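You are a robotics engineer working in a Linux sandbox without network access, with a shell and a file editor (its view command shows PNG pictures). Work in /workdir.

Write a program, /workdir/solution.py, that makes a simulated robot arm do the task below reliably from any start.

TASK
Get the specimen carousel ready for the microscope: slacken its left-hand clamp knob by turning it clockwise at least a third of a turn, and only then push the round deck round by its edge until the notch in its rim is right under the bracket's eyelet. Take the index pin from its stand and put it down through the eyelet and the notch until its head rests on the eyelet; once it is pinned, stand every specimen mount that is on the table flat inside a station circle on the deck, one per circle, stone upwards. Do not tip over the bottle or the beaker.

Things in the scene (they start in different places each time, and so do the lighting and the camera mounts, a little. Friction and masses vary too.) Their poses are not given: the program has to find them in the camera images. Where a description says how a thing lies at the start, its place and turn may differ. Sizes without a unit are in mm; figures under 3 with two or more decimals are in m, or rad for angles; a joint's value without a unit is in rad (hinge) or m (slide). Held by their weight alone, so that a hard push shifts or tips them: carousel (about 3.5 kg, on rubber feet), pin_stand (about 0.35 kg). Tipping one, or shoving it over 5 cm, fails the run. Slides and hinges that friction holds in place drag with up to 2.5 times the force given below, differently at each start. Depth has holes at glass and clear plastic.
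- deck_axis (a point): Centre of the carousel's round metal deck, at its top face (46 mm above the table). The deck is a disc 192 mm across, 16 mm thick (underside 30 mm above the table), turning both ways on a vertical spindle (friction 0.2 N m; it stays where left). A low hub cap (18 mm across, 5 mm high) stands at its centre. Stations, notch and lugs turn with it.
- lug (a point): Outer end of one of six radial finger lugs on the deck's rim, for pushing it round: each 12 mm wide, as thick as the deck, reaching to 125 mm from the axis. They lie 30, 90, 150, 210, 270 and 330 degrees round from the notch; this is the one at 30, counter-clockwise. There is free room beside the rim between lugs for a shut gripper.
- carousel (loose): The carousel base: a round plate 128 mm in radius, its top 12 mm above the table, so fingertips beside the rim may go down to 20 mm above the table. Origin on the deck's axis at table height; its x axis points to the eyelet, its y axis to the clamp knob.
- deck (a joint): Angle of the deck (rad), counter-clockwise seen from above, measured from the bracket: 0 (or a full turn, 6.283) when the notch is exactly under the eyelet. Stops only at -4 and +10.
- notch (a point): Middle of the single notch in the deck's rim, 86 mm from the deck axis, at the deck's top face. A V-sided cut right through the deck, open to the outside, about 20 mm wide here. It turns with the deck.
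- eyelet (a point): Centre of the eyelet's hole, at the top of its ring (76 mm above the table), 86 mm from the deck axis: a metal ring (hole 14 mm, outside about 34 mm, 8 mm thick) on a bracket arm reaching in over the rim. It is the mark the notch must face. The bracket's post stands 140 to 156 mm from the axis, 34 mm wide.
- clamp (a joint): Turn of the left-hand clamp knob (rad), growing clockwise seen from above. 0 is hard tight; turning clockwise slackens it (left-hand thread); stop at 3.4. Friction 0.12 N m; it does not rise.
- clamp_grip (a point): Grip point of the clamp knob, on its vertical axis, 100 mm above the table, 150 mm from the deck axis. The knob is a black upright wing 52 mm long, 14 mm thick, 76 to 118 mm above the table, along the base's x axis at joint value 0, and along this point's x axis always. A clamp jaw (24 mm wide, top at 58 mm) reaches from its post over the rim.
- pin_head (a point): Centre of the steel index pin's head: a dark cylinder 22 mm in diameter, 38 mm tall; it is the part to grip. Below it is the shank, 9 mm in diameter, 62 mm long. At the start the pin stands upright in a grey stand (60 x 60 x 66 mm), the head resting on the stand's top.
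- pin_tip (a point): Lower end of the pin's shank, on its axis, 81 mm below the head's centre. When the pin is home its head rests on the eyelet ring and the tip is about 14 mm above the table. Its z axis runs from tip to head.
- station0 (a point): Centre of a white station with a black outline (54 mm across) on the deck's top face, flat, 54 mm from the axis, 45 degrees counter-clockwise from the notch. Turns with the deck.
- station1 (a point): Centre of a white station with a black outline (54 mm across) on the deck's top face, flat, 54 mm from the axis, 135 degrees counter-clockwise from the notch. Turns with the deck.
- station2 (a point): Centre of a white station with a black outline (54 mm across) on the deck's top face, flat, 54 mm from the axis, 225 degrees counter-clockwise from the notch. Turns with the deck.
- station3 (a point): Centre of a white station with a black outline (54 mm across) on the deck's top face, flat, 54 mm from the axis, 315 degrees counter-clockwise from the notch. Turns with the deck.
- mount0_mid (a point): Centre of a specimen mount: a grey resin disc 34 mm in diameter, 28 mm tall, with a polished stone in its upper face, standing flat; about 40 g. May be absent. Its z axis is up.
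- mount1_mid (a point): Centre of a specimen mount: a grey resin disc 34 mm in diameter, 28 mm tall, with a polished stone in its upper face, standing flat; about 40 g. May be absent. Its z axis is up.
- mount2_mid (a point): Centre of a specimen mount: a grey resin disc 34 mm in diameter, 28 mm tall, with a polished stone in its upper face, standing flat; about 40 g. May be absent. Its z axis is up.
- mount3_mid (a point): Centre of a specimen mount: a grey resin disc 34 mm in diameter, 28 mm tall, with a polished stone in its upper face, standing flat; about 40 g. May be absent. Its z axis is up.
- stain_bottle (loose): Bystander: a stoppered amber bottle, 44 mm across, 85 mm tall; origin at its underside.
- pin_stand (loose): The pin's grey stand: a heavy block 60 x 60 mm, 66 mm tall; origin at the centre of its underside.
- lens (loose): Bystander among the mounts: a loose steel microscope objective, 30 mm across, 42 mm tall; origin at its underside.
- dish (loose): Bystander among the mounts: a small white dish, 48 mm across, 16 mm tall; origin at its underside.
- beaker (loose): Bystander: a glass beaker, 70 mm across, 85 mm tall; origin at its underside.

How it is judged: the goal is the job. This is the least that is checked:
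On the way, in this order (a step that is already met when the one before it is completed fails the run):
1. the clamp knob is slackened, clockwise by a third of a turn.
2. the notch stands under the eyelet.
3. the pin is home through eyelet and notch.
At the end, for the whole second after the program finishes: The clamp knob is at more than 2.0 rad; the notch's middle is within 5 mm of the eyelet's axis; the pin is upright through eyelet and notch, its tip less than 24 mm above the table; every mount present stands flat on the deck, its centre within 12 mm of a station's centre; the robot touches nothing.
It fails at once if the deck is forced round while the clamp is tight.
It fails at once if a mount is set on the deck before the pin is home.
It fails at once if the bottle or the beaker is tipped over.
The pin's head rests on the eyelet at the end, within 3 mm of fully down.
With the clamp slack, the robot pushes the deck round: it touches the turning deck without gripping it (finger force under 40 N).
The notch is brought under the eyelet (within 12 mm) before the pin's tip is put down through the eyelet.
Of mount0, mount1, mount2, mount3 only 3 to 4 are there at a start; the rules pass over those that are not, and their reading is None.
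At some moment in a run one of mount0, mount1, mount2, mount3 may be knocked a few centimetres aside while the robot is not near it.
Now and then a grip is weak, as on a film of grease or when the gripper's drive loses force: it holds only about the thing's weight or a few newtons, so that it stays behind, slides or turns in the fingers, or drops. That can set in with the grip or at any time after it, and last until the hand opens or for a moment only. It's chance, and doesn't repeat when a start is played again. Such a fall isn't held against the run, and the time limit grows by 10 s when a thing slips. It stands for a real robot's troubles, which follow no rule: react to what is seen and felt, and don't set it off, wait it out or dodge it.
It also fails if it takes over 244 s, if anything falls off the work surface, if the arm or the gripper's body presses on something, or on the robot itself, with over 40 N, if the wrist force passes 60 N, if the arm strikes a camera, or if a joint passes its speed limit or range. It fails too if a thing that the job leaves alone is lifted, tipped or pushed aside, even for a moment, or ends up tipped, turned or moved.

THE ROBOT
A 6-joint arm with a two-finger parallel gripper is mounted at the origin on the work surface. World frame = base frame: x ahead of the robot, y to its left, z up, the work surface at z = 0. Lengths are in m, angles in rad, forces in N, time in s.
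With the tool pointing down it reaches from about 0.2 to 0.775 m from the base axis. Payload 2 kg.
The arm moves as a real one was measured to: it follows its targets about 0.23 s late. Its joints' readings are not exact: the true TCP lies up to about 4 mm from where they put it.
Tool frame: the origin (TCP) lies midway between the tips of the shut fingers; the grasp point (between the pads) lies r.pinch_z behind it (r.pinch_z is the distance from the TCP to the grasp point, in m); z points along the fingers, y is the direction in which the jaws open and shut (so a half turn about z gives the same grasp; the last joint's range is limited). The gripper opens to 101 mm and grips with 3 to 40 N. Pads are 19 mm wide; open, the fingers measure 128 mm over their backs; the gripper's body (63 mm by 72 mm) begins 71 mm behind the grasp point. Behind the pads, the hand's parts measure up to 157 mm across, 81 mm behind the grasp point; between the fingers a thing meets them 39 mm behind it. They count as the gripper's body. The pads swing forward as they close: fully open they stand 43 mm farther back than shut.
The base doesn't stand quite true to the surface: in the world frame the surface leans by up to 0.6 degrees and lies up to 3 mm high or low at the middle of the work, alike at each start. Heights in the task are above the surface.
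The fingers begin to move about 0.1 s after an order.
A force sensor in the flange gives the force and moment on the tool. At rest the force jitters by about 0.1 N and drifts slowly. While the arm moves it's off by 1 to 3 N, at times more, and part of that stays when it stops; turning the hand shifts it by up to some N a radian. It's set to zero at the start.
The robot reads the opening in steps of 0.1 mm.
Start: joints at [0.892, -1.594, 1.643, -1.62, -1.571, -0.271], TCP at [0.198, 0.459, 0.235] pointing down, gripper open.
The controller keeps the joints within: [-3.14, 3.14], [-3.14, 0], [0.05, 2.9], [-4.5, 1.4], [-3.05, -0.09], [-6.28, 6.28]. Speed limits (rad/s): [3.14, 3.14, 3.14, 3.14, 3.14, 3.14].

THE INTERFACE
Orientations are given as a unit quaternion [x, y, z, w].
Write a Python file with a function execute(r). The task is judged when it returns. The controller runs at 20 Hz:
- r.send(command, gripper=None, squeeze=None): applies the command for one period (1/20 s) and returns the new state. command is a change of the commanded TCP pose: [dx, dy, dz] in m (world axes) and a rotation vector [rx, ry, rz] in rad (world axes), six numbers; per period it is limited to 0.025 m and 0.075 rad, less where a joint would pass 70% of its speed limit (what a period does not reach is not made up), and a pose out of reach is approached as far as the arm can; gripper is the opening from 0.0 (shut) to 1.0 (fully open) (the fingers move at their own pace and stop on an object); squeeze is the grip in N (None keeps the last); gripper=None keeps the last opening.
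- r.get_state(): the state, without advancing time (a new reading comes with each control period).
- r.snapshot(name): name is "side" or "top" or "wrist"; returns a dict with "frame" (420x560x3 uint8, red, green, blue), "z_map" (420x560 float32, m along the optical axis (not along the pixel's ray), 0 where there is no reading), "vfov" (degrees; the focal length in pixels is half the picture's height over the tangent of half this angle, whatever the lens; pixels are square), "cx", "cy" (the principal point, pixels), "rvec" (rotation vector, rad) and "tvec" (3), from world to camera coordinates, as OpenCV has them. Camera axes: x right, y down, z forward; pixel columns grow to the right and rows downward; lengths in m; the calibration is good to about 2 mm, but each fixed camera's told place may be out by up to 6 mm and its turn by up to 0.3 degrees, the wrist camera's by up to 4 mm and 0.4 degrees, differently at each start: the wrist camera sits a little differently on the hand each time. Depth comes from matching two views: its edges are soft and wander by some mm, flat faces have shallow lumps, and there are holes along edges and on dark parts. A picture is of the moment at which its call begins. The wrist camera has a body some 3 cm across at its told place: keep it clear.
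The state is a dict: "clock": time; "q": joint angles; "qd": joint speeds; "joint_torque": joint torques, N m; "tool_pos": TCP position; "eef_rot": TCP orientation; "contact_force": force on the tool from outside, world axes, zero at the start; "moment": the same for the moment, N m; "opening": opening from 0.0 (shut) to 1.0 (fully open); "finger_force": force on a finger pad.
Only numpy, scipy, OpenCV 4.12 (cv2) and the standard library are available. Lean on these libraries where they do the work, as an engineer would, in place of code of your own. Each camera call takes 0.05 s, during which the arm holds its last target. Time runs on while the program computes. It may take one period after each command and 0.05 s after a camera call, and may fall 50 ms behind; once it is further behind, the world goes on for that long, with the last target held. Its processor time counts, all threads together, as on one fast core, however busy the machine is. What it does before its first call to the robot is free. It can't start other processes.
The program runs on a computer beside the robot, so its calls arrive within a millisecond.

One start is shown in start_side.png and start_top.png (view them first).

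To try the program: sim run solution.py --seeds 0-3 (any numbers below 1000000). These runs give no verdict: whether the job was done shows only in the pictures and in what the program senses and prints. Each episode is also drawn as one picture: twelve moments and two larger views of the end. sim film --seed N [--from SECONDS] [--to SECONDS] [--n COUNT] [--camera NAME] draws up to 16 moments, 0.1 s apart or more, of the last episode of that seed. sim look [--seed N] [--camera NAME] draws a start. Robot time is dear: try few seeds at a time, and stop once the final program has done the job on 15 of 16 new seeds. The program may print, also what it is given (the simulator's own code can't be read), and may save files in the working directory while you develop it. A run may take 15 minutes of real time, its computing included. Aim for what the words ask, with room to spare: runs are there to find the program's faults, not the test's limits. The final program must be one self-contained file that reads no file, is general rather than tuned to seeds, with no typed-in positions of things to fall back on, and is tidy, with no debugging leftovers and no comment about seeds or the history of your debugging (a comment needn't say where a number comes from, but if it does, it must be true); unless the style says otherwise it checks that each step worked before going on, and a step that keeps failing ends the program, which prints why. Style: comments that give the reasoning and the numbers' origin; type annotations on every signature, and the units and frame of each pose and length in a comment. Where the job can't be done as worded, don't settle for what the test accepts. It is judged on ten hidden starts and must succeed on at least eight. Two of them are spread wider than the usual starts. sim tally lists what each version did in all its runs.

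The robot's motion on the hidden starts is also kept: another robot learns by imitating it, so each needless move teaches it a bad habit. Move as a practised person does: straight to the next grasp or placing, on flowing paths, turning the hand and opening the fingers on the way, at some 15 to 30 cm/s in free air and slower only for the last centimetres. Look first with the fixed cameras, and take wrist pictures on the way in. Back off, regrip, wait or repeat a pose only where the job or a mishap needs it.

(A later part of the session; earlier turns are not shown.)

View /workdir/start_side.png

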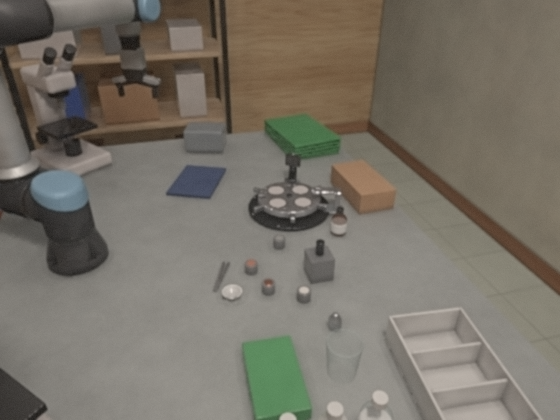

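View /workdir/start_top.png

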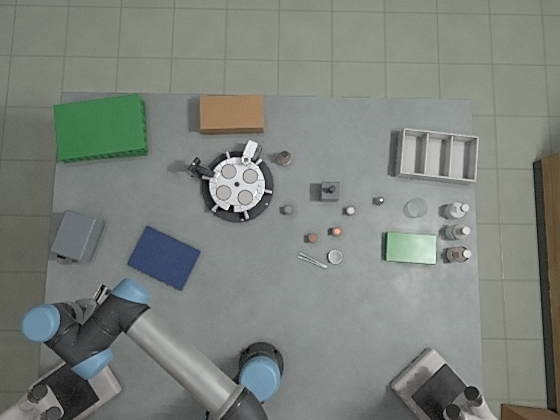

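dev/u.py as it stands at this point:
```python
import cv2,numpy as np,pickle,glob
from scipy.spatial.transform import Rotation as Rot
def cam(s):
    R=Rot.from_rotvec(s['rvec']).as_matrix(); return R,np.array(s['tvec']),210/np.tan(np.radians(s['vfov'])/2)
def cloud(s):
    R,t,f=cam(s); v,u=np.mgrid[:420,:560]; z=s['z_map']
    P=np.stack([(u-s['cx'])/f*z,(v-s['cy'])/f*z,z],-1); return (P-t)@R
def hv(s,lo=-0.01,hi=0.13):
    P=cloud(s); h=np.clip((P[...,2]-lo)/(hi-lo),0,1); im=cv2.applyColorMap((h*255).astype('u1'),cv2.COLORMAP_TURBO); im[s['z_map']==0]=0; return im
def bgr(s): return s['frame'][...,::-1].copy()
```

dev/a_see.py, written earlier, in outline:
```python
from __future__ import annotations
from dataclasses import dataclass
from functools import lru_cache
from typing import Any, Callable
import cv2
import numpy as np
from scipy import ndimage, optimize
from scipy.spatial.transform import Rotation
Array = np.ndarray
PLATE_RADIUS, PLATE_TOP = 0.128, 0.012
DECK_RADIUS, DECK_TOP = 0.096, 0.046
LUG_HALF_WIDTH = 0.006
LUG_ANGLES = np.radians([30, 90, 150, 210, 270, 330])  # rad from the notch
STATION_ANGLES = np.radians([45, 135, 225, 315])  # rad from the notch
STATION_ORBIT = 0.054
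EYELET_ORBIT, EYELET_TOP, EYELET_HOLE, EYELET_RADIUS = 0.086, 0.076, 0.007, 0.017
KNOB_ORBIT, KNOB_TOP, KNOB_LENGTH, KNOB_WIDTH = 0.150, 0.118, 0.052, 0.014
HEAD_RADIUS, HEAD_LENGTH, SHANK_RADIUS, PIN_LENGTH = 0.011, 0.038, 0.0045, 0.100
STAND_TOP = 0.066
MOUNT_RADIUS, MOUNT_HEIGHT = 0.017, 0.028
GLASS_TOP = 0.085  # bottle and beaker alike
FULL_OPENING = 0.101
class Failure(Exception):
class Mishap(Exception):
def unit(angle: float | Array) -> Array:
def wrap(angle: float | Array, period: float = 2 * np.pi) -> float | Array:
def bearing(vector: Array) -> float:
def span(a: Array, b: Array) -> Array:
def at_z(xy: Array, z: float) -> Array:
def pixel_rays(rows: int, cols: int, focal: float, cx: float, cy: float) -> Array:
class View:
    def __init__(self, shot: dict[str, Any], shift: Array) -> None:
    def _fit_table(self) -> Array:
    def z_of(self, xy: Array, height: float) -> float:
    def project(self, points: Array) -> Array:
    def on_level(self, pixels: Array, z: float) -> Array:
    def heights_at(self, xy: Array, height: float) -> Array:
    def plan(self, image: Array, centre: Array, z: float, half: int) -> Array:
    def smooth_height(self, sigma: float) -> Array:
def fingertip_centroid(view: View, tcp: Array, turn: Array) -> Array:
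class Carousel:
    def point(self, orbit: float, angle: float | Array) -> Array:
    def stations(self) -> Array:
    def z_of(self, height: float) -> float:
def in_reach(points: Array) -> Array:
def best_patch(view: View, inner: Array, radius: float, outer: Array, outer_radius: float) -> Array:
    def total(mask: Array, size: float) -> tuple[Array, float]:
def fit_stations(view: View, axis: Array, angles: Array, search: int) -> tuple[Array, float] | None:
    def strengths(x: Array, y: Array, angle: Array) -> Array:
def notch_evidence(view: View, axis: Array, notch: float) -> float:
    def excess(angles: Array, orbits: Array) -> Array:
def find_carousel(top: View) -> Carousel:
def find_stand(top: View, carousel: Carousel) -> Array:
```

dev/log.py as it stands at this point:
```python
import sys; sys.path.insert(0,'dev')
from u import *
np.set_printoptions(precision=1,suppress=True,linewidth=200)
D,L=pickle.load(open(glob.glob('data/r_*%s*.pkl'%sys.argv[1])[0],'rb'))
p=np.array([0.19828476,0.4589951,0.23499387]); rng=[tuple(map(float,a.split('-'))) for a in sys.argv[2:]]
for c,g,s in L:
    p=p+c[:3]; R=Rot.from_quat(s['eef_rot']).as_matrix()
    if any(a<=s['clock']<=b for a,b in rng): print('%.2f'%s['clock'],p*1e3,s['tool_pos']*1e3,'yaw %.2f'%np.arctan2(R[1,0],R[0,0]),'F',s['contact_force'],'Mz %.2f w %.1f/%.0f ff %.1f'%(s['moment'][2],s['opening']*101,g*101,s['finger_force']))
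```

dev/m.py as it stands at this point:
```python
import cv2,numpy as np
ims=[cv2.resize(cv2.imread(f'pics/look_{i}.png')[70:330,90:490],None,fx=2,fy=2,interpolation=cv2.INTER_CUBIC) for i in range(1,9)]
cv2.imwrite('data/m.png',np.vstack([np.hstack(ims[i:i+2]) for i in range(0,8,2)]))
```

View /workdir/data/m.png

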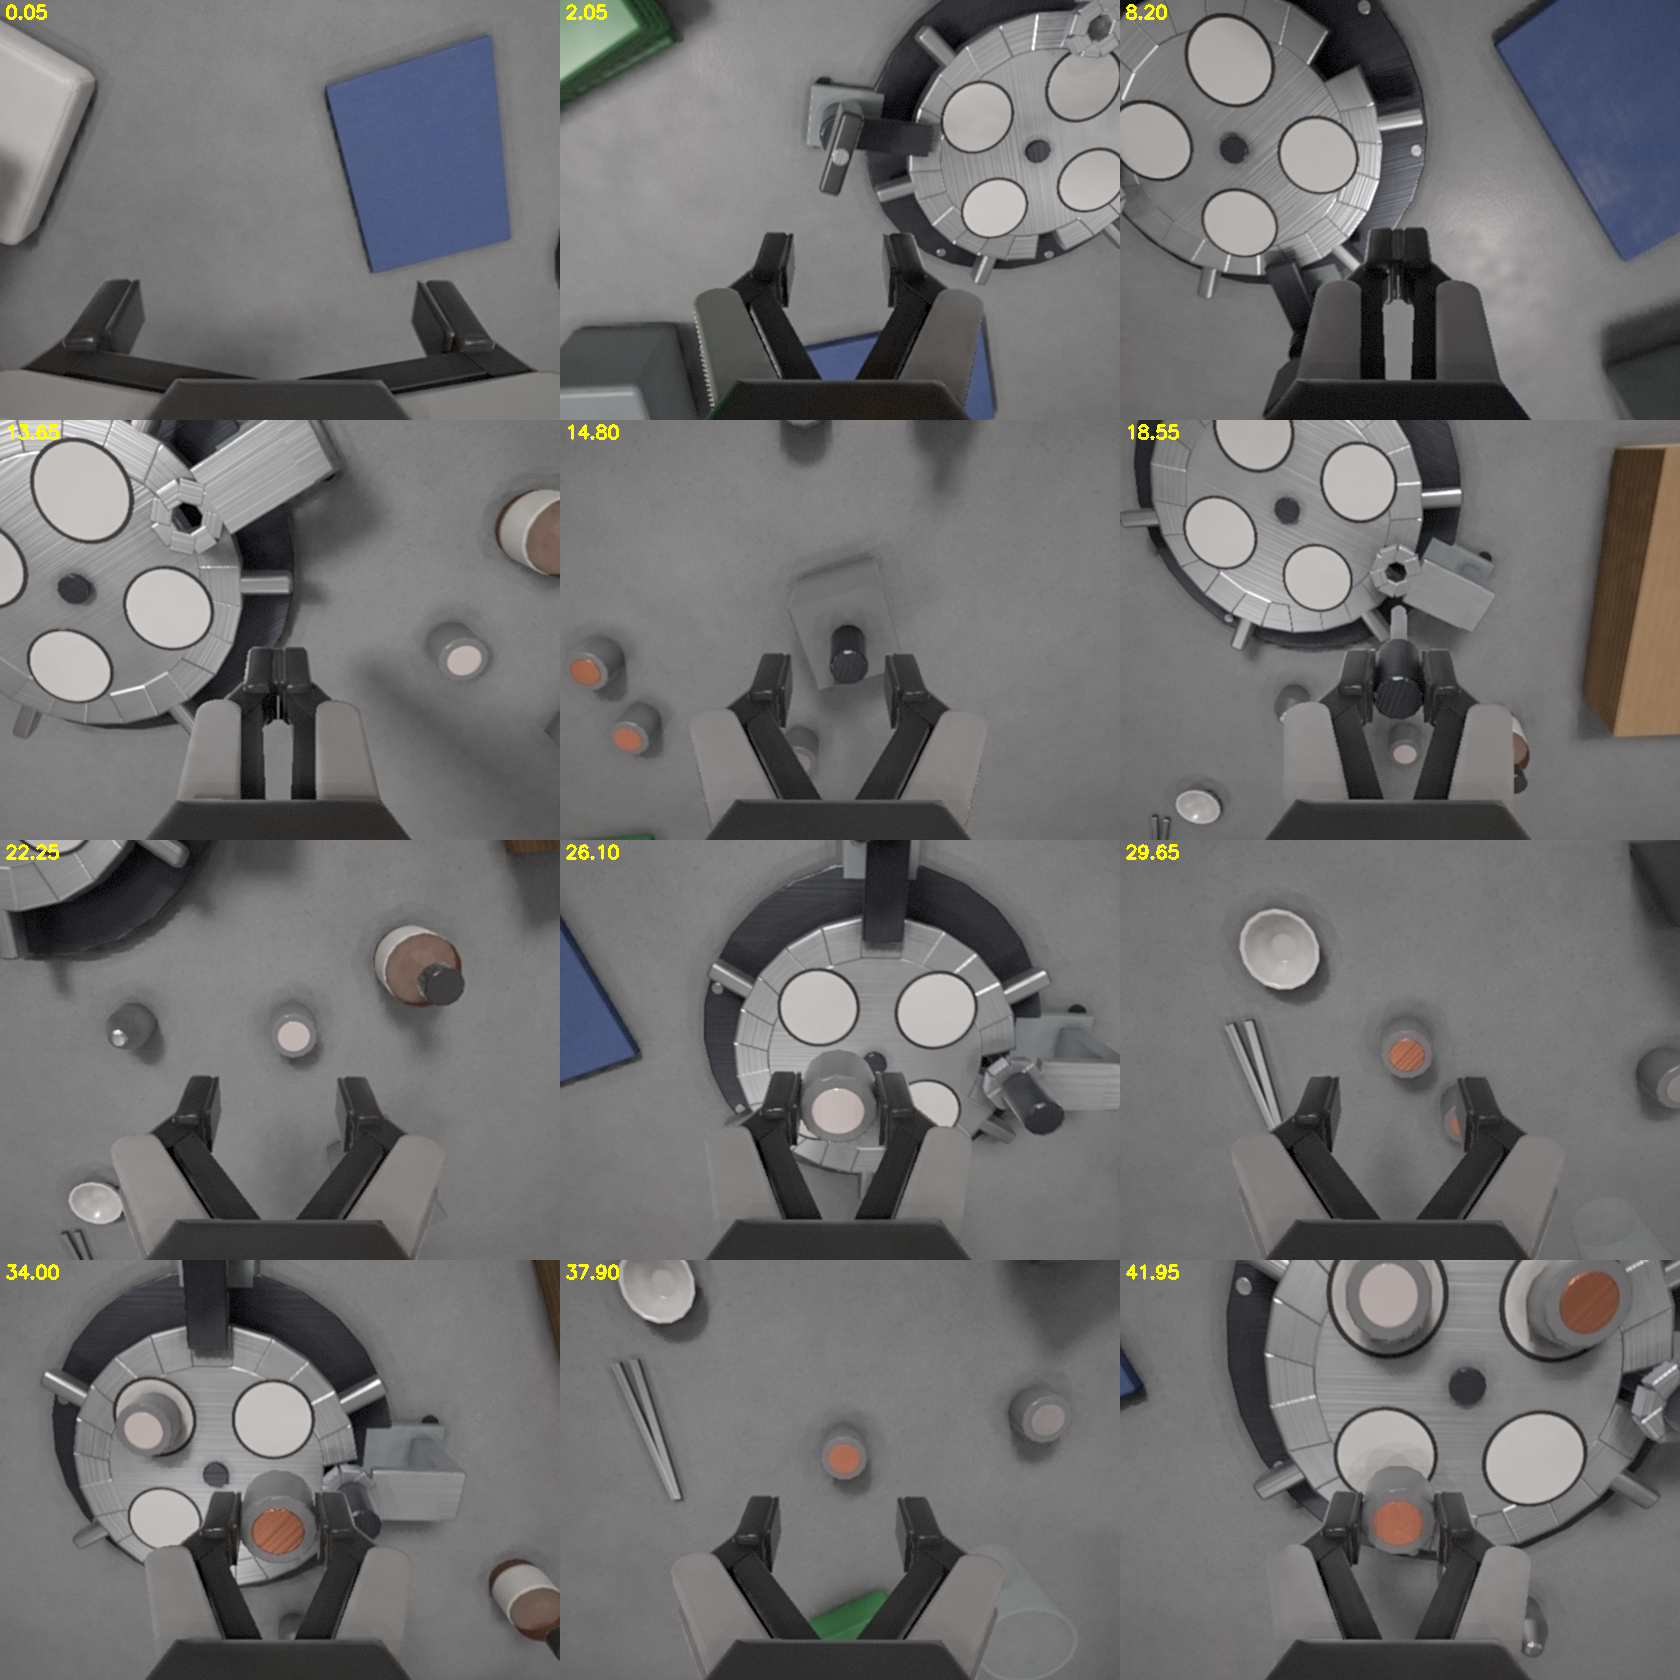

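```bash
cd /workdir; python3 dev/log.py 15281850800 31.2-32 39.3-40.5 | cut -c1-140
cat > dev/t4.py <<'E'
import sys,time; sys.path.insert(0,'dev')
from u import *
from a_see import *
from a_see import Array
exec(open('dev/b_move.py').read().split('class Arm')[0])
D,L=pickle.load(open(glob.glob('data/r_*%s*.pkl'%sys.argv[1])[0],'rb'))
W=[s for s in D if s['name']=='wrist']; st=W[0]['state']; T=lambda st:Rot.from_quat(st['eef_rot']).as_matrix()
sh=FINGERTIP_CENTROID-fingertip_centroid(View(W[0],np.zeros(3)),st['tool_pos'],T(st)); print(sh)
top=[];bot=[];mid=[]
for s in W:
    st=s['state']
    if st['finger_force']<8: continue
    v=View(s,T(st)@sh); Q=((v.points-st['tool_pos'])@T(st))[v.valid]*1e3
    m=(abs(Q[:,1])<2.5)&(abs(Q[:,0])<35)&(Q[:,2]>-50)&(Q[:,2]<90)
    im=np.zeros((700,400,3),'u1')
    for k in range(-50,90,10): im[250+5*k,::3]=90
    for k in range(-30,40,10): im[::3,200+5*k]=90
    im[250]=im[:,200]=(0,0,160)
    im[(Q[m,2]*5+250).astype(int),(Q[m,0]*5+200).astype(int)]=255; top.append(im)
    sl=np.s_[170:330,240:320]
    bot.append(np.hstack([cv2.resize(bgr(s)[sl],(200,400)),cv2.resize(cv2.applyColorMap((np.clip((s['z_map'][sl]-.14)/.15,0,1)*255).astype('u1'),cv2.COLORMAP_TURBO),(200,400),interpolation=0)]))
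cv2.imwrite('data/m.png',np.vstack([np.hstack(top),np.hstack(bot)]))
E
python3 dev/t4.py 15281850800
```

View /workdir/data/m.png

```text
31.20 [ 454.8 -219.3    5.8] [ 455.  -219.4    6.2] yaw 1.12 F [-1.   0.3  5.1] Mz -0.00 w 33.2/0 ff 17.4
31.25 [ 454.8 -219.3    5.8] [ 455.  -219.4    6.2] yaw 1.12 F [-1.4  0.8  6.7] Mz -0.01 w 33.2/0 ff 17.4
31.30 [ 454.8 -219.3    5.8] [ 455.  -219.4    6.2] yaw 1.12 F [-1.7  0.7  7.2] Mz -0.01 w 33.2/0 ff 17.5
31.35 [ 454.8 -219.3    5.9] [ 455.  -219.4    6.2] yaw 1.12 F [-2.   1.   7.1] Mz 0.00 w 33.2/0 ff 17.5
31.40 [ 454.8 -219.3    7. ] [ 455.  -219.4    6.2] yaw 1.12 F [-1.7  1.2  6.8] Mz -0.01 w 33.2/0 ff 17.5
31.45 [ 454.8 -219.3    9.9] [ 455.  -219.4    6.2] yaw 1.12 F [-0.7  0.3  3.7] Mz -0.00 w 33.2/0 ff 17.5
31.50 [ 454.8 -219.3   14.9] [ 454.9 -219.3    6.4] yaw 1.12 F [-0.2 -0.5 -0.8] Mz 0.01 w 33.1/0 ff 18.3
31.55 [ 454.8 -219.3   22.3] [ 454.7 -219.2    7.3] yaw 1.12 F [-0.6 -0.3 -1.8] Mz -0.02 w 33.1/0 ff 18.3
31.60 [ 454.8 -219.3   31.5] [ 454.7 -219.2    9.3] yaw 1.12 F [ 0.1 -0.9 -1.7] Mz -0.01 w 33.1/0 ff 18.3
31.65 [ 454.8 -219.3   41.9] [ 454.7 -219.2   12.8] yaw 1.12 F [ 0.8 -0.7 -0.5] Mz 0.00 w 33.1/0 ff 18.3
31.70 [ 454.8 -219.3   52.6] [ 454.7 -219.2   17.8] yaw 1.12 F [ 0.1 -0.3 -1.3] Mz -0.00 w 33.1/0 ff 18.3
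31.75 [ 454.8 -219.3   63.2] [ 454.8 -219.3   24.3] yaw 1.12 F [ 1.  -2.2 -1.9] Mz 0.00 w 33.1/0 ff 18.3
31.80 [ 454.8 -219.3   73.9] [ 454.9 -219.4   32.1] yaw 1.12 F [ 0.5 -1.9 -1.1] Mz 0.00 w 33.1/0 ff 18.3
31.85 [ 454.8 -219.3   84.5] [ 455.1 -219.5   40.8] yaw 1.12 F [ 0.7  0.  -1.7] Mz -0.01 w 33.1/0 ff 18.3
31.90 [ 454.8 -219.3   95.2] [ 455.2 -219.6   50.1] yaw 1.12 F [-0.4  0.  -1. ] Mz -0.01 w 33.1/0 ff 18.3
31.95 [ 454.8 -219.3  105.9] [ 455.3 -219.7   59.9] yaw 1.12 F [-0.5 -0.4 -2.1] Mz 0.00 w 33.1/0 ff 18.3
32.00 [ 454.9 -219.1  116.5] [ 455.4 -219.8   70. ] yaw 1.12 F [-0.2  0.1 -1.7] Mz -0.00 w 33.1/0 ff 18.3
39.30 [ 470.4 -283.3    5.7] [ 470.4 -283.3    6.3] yaw 1.12 F [-0.2 -0.5 -0.4] Mz 0.00 w 46.9/0 ff 0.0
39.35 [ 470.4 -283.3    5.7] [ 470.4 -283.3    6.1] yaw 1.12 F [ 0.1 -0.5  0.1] Mz -0.02 w 40.6/0 ff 0.0
39.40 [ 470.4 -283.3    5.7] [ 470.4 -283.3    6. ] yaw 1.12 F [-0.4 -0.4  0.1] Mz -0.00 w 34.2/0 ff 0.0
39.45 [ 470.4 -283.3    5.7] [ 470.6 -283.4    6.2] yaw 1.12 F [-0.7  0.1  4.8] Mz 0.00 w 33.1/0 ff 17.8
39.50 [ 470.4 -283.3    5.7] [ 470.6 -283.5    6.1] yaw 1.12 F [-1.4  0.6  6. ] Mz -0.01 w 33.1/0 ff 17.9
39.55 [ 470.4 -283.3    5.7] [ 470.6 -283.5    6.1] yaw 1.12 F [-1.3  0.8  6.4] Mz -0.00 w 33.1/0 ff 17.9
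39.60 [ 470.4 -283.3    5.9] [ 470.6 -283.5    6.1] yaw 1.12 F [-1.8  1.   7. ] Mz -0.00 w 33.1/0 ff 17.9
39.65 [ 470.4 -283.3    6.9] [ 470.6 -283.5    6.1] yaw 1.12 F [-1.6  0.9  6.6] Mz -0.01 w 33.1/0 ff 17.9
39.70 [ 470.4 -283.3    9.5] [ 470.6 -283.4    6.2] yaw 1.12 F [-0.7  0.   3.4] Mz -0.01 w 33.1/0 ff 17.7
39.75 [ 470.4 -283.3   14.3] [ 470.5 -283.3    6.4] yaw 1.12 F [ 0.3 -0.3 -0.6] Mz -0.01 w 33.1/0 ff 18.3
39.80 [ 470.4 -283.3   21.2] [ 470.4 -283.2    7.2] yaw 1.12 F [-0.3 -0.2 -0.4] Mz 0.01 w 33.1/0 ff 18.3
39.85 [ 470.4 -283.3   30. ] [ 470.3 -283.2    9. ] yaw 1.12 F [ 0.1 -0.  -1.6] Mz -0.01 w 33.1/0 ff 18.3
39.90 [ 470.4 -283.3   40. ] [ 470.3 -283.2   12.3] yaw 1.12 F [-0.5 -0.2 -1.6] Mz -0.00 w 33.1/0 ff 18.3
39.95 [ 470.5 -283.1   50.4] [ 470.3 -283.2   17. ] yaw 1.12 F [-0.7  0.3 -0.7] Mz -0.01 w 33.1/0 ff 18.3
40.00 [ 470.6 -281.7   60.4] [ 470.4 -283.3   23.3] yaw 1.12 F [-0.6 -0.2 -0.9] Mz 0.00 w 33.1/0 ff 18.3
40.05 [ 470.8 -277.8   69.2] [ 470.5 -283.2   30.7] yaw 1.12 F [-1.6 -1.2 -0.5] Mz -0.01 w 33.1/0 ff 18.3
40.10 [ 471.3 -271.    76.1] [ 470.7 -282.8   38.9] yaw 1.12 F [-1.1 -0.4 -0.2] Mz -0.00 w 33.1/0 ff 18.3
40.15 [ 472.  -261.1   80.8] [ 470.9 -281.6   47.4] yaw 1.12 F [ 0.1 -2.1 -0.8] Mz -0.01 w 33.1/0 ff 18.3
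40.20 [ 472.9 -248.9   83.5] [ 471.2 -278.8   55.7] yaw 1.12 F [-0.3 -2.   0. ] Mz -0.01 w 33.1/0 ff 18.3
40.25 [ 473.9 -235.3   84.5] [ 471.6 -274.1   63.1] yaw 1.12 F [ 0.8 -0.8 -0.6] Mz -0.00 w 33.1/0 ff 18.3
40.30 [ 474.9 -221.4   84.6] [ 472.2 -267.3   69.2] yaw 1.12 F [-0.3 -0.1 -1.1] Mz -0.01 w 33.6/0 ff 7.9
40.35 [ 475.9 -207.6   84.6] [ 472.9 -258.5   74. ] yaw 1.12 F [-0.1 -1.2 -0.4] Mz -0.01 w 33.8/0 ff 3.8
40.40 [ 476.9 -193.7   84.6] [ 473.8 -248.2   77.5] yaw 1.12 F [ 1.6 -1.3 -0.5] Mz -0.00 w 33.8/0 ff 3.4
40.45 [ 477.9 -179.9   84.6] [ 474.7 -236.7   80. ] yaw 1.12 F [-0.2  0.8 -0.3] Mz -0.01 w 33.8/0 ff 3.0
40.50 [ 478.9 -166.1   84.6] [ 475.7 -224.4   81.6] yaw 1.12 F [-1.7  0.1 -1.3] Mz -0.02 w 32.5/0 ff 24.8
[ 0.00236585 -0.00062672 -0.00034736]
```

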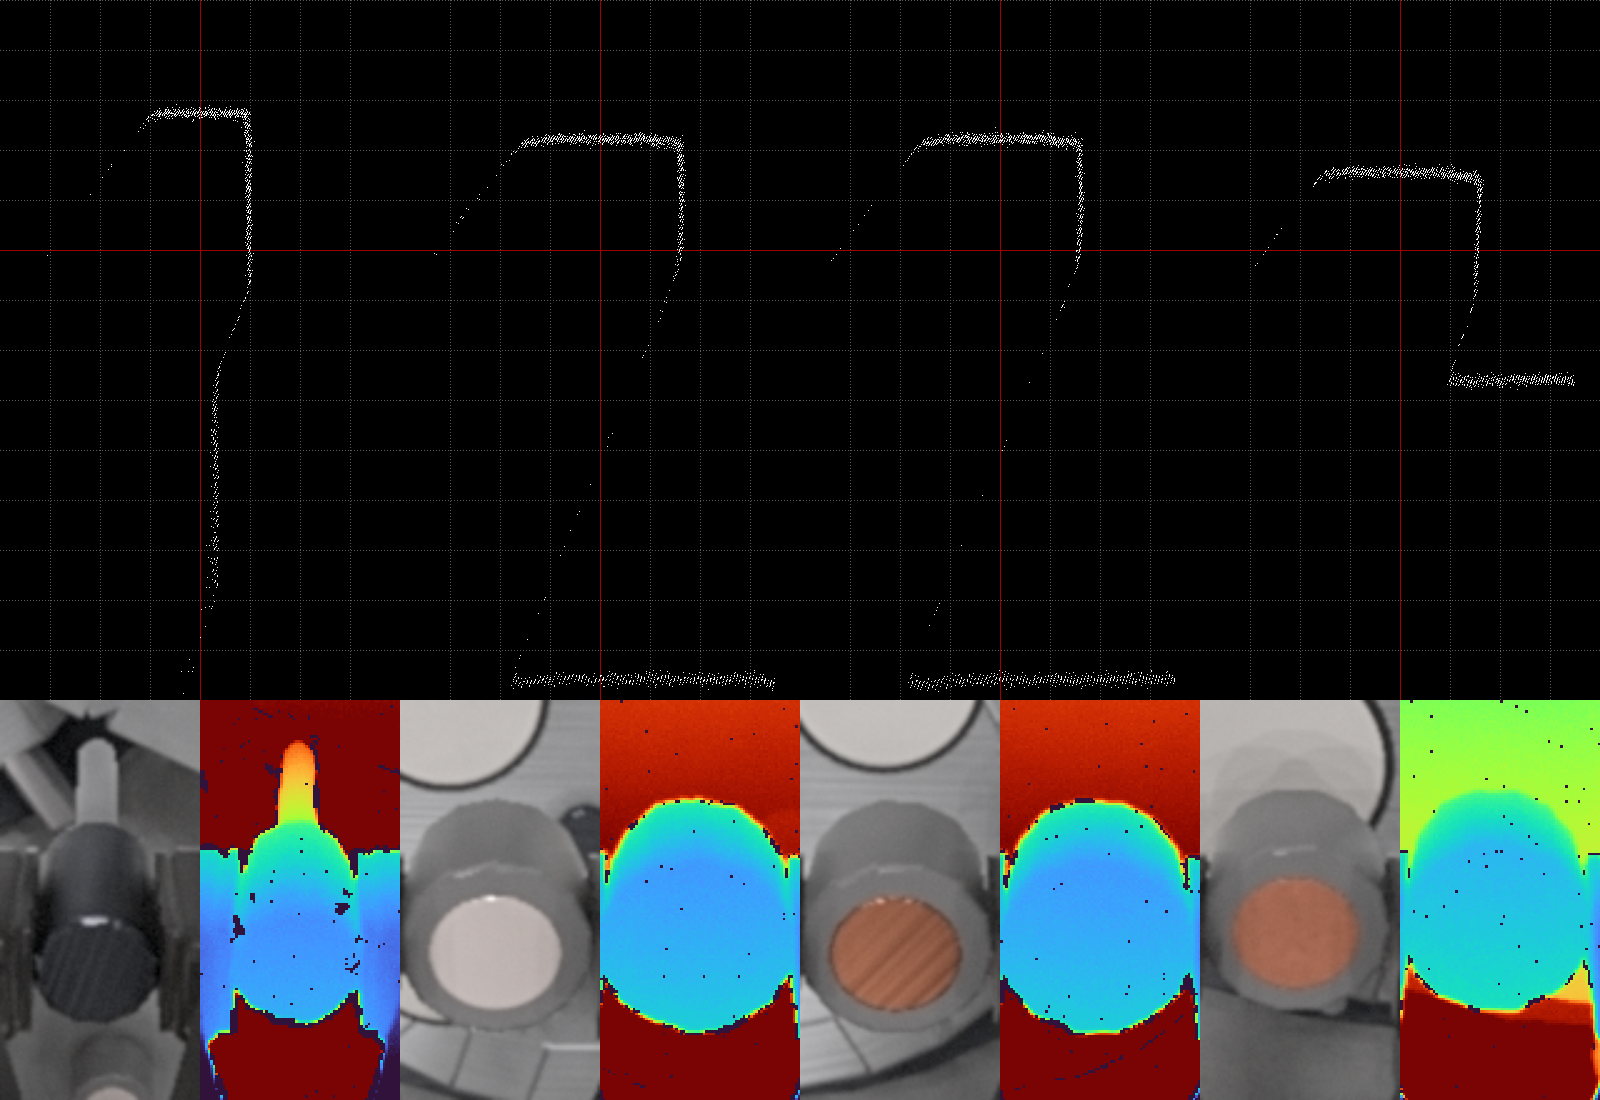

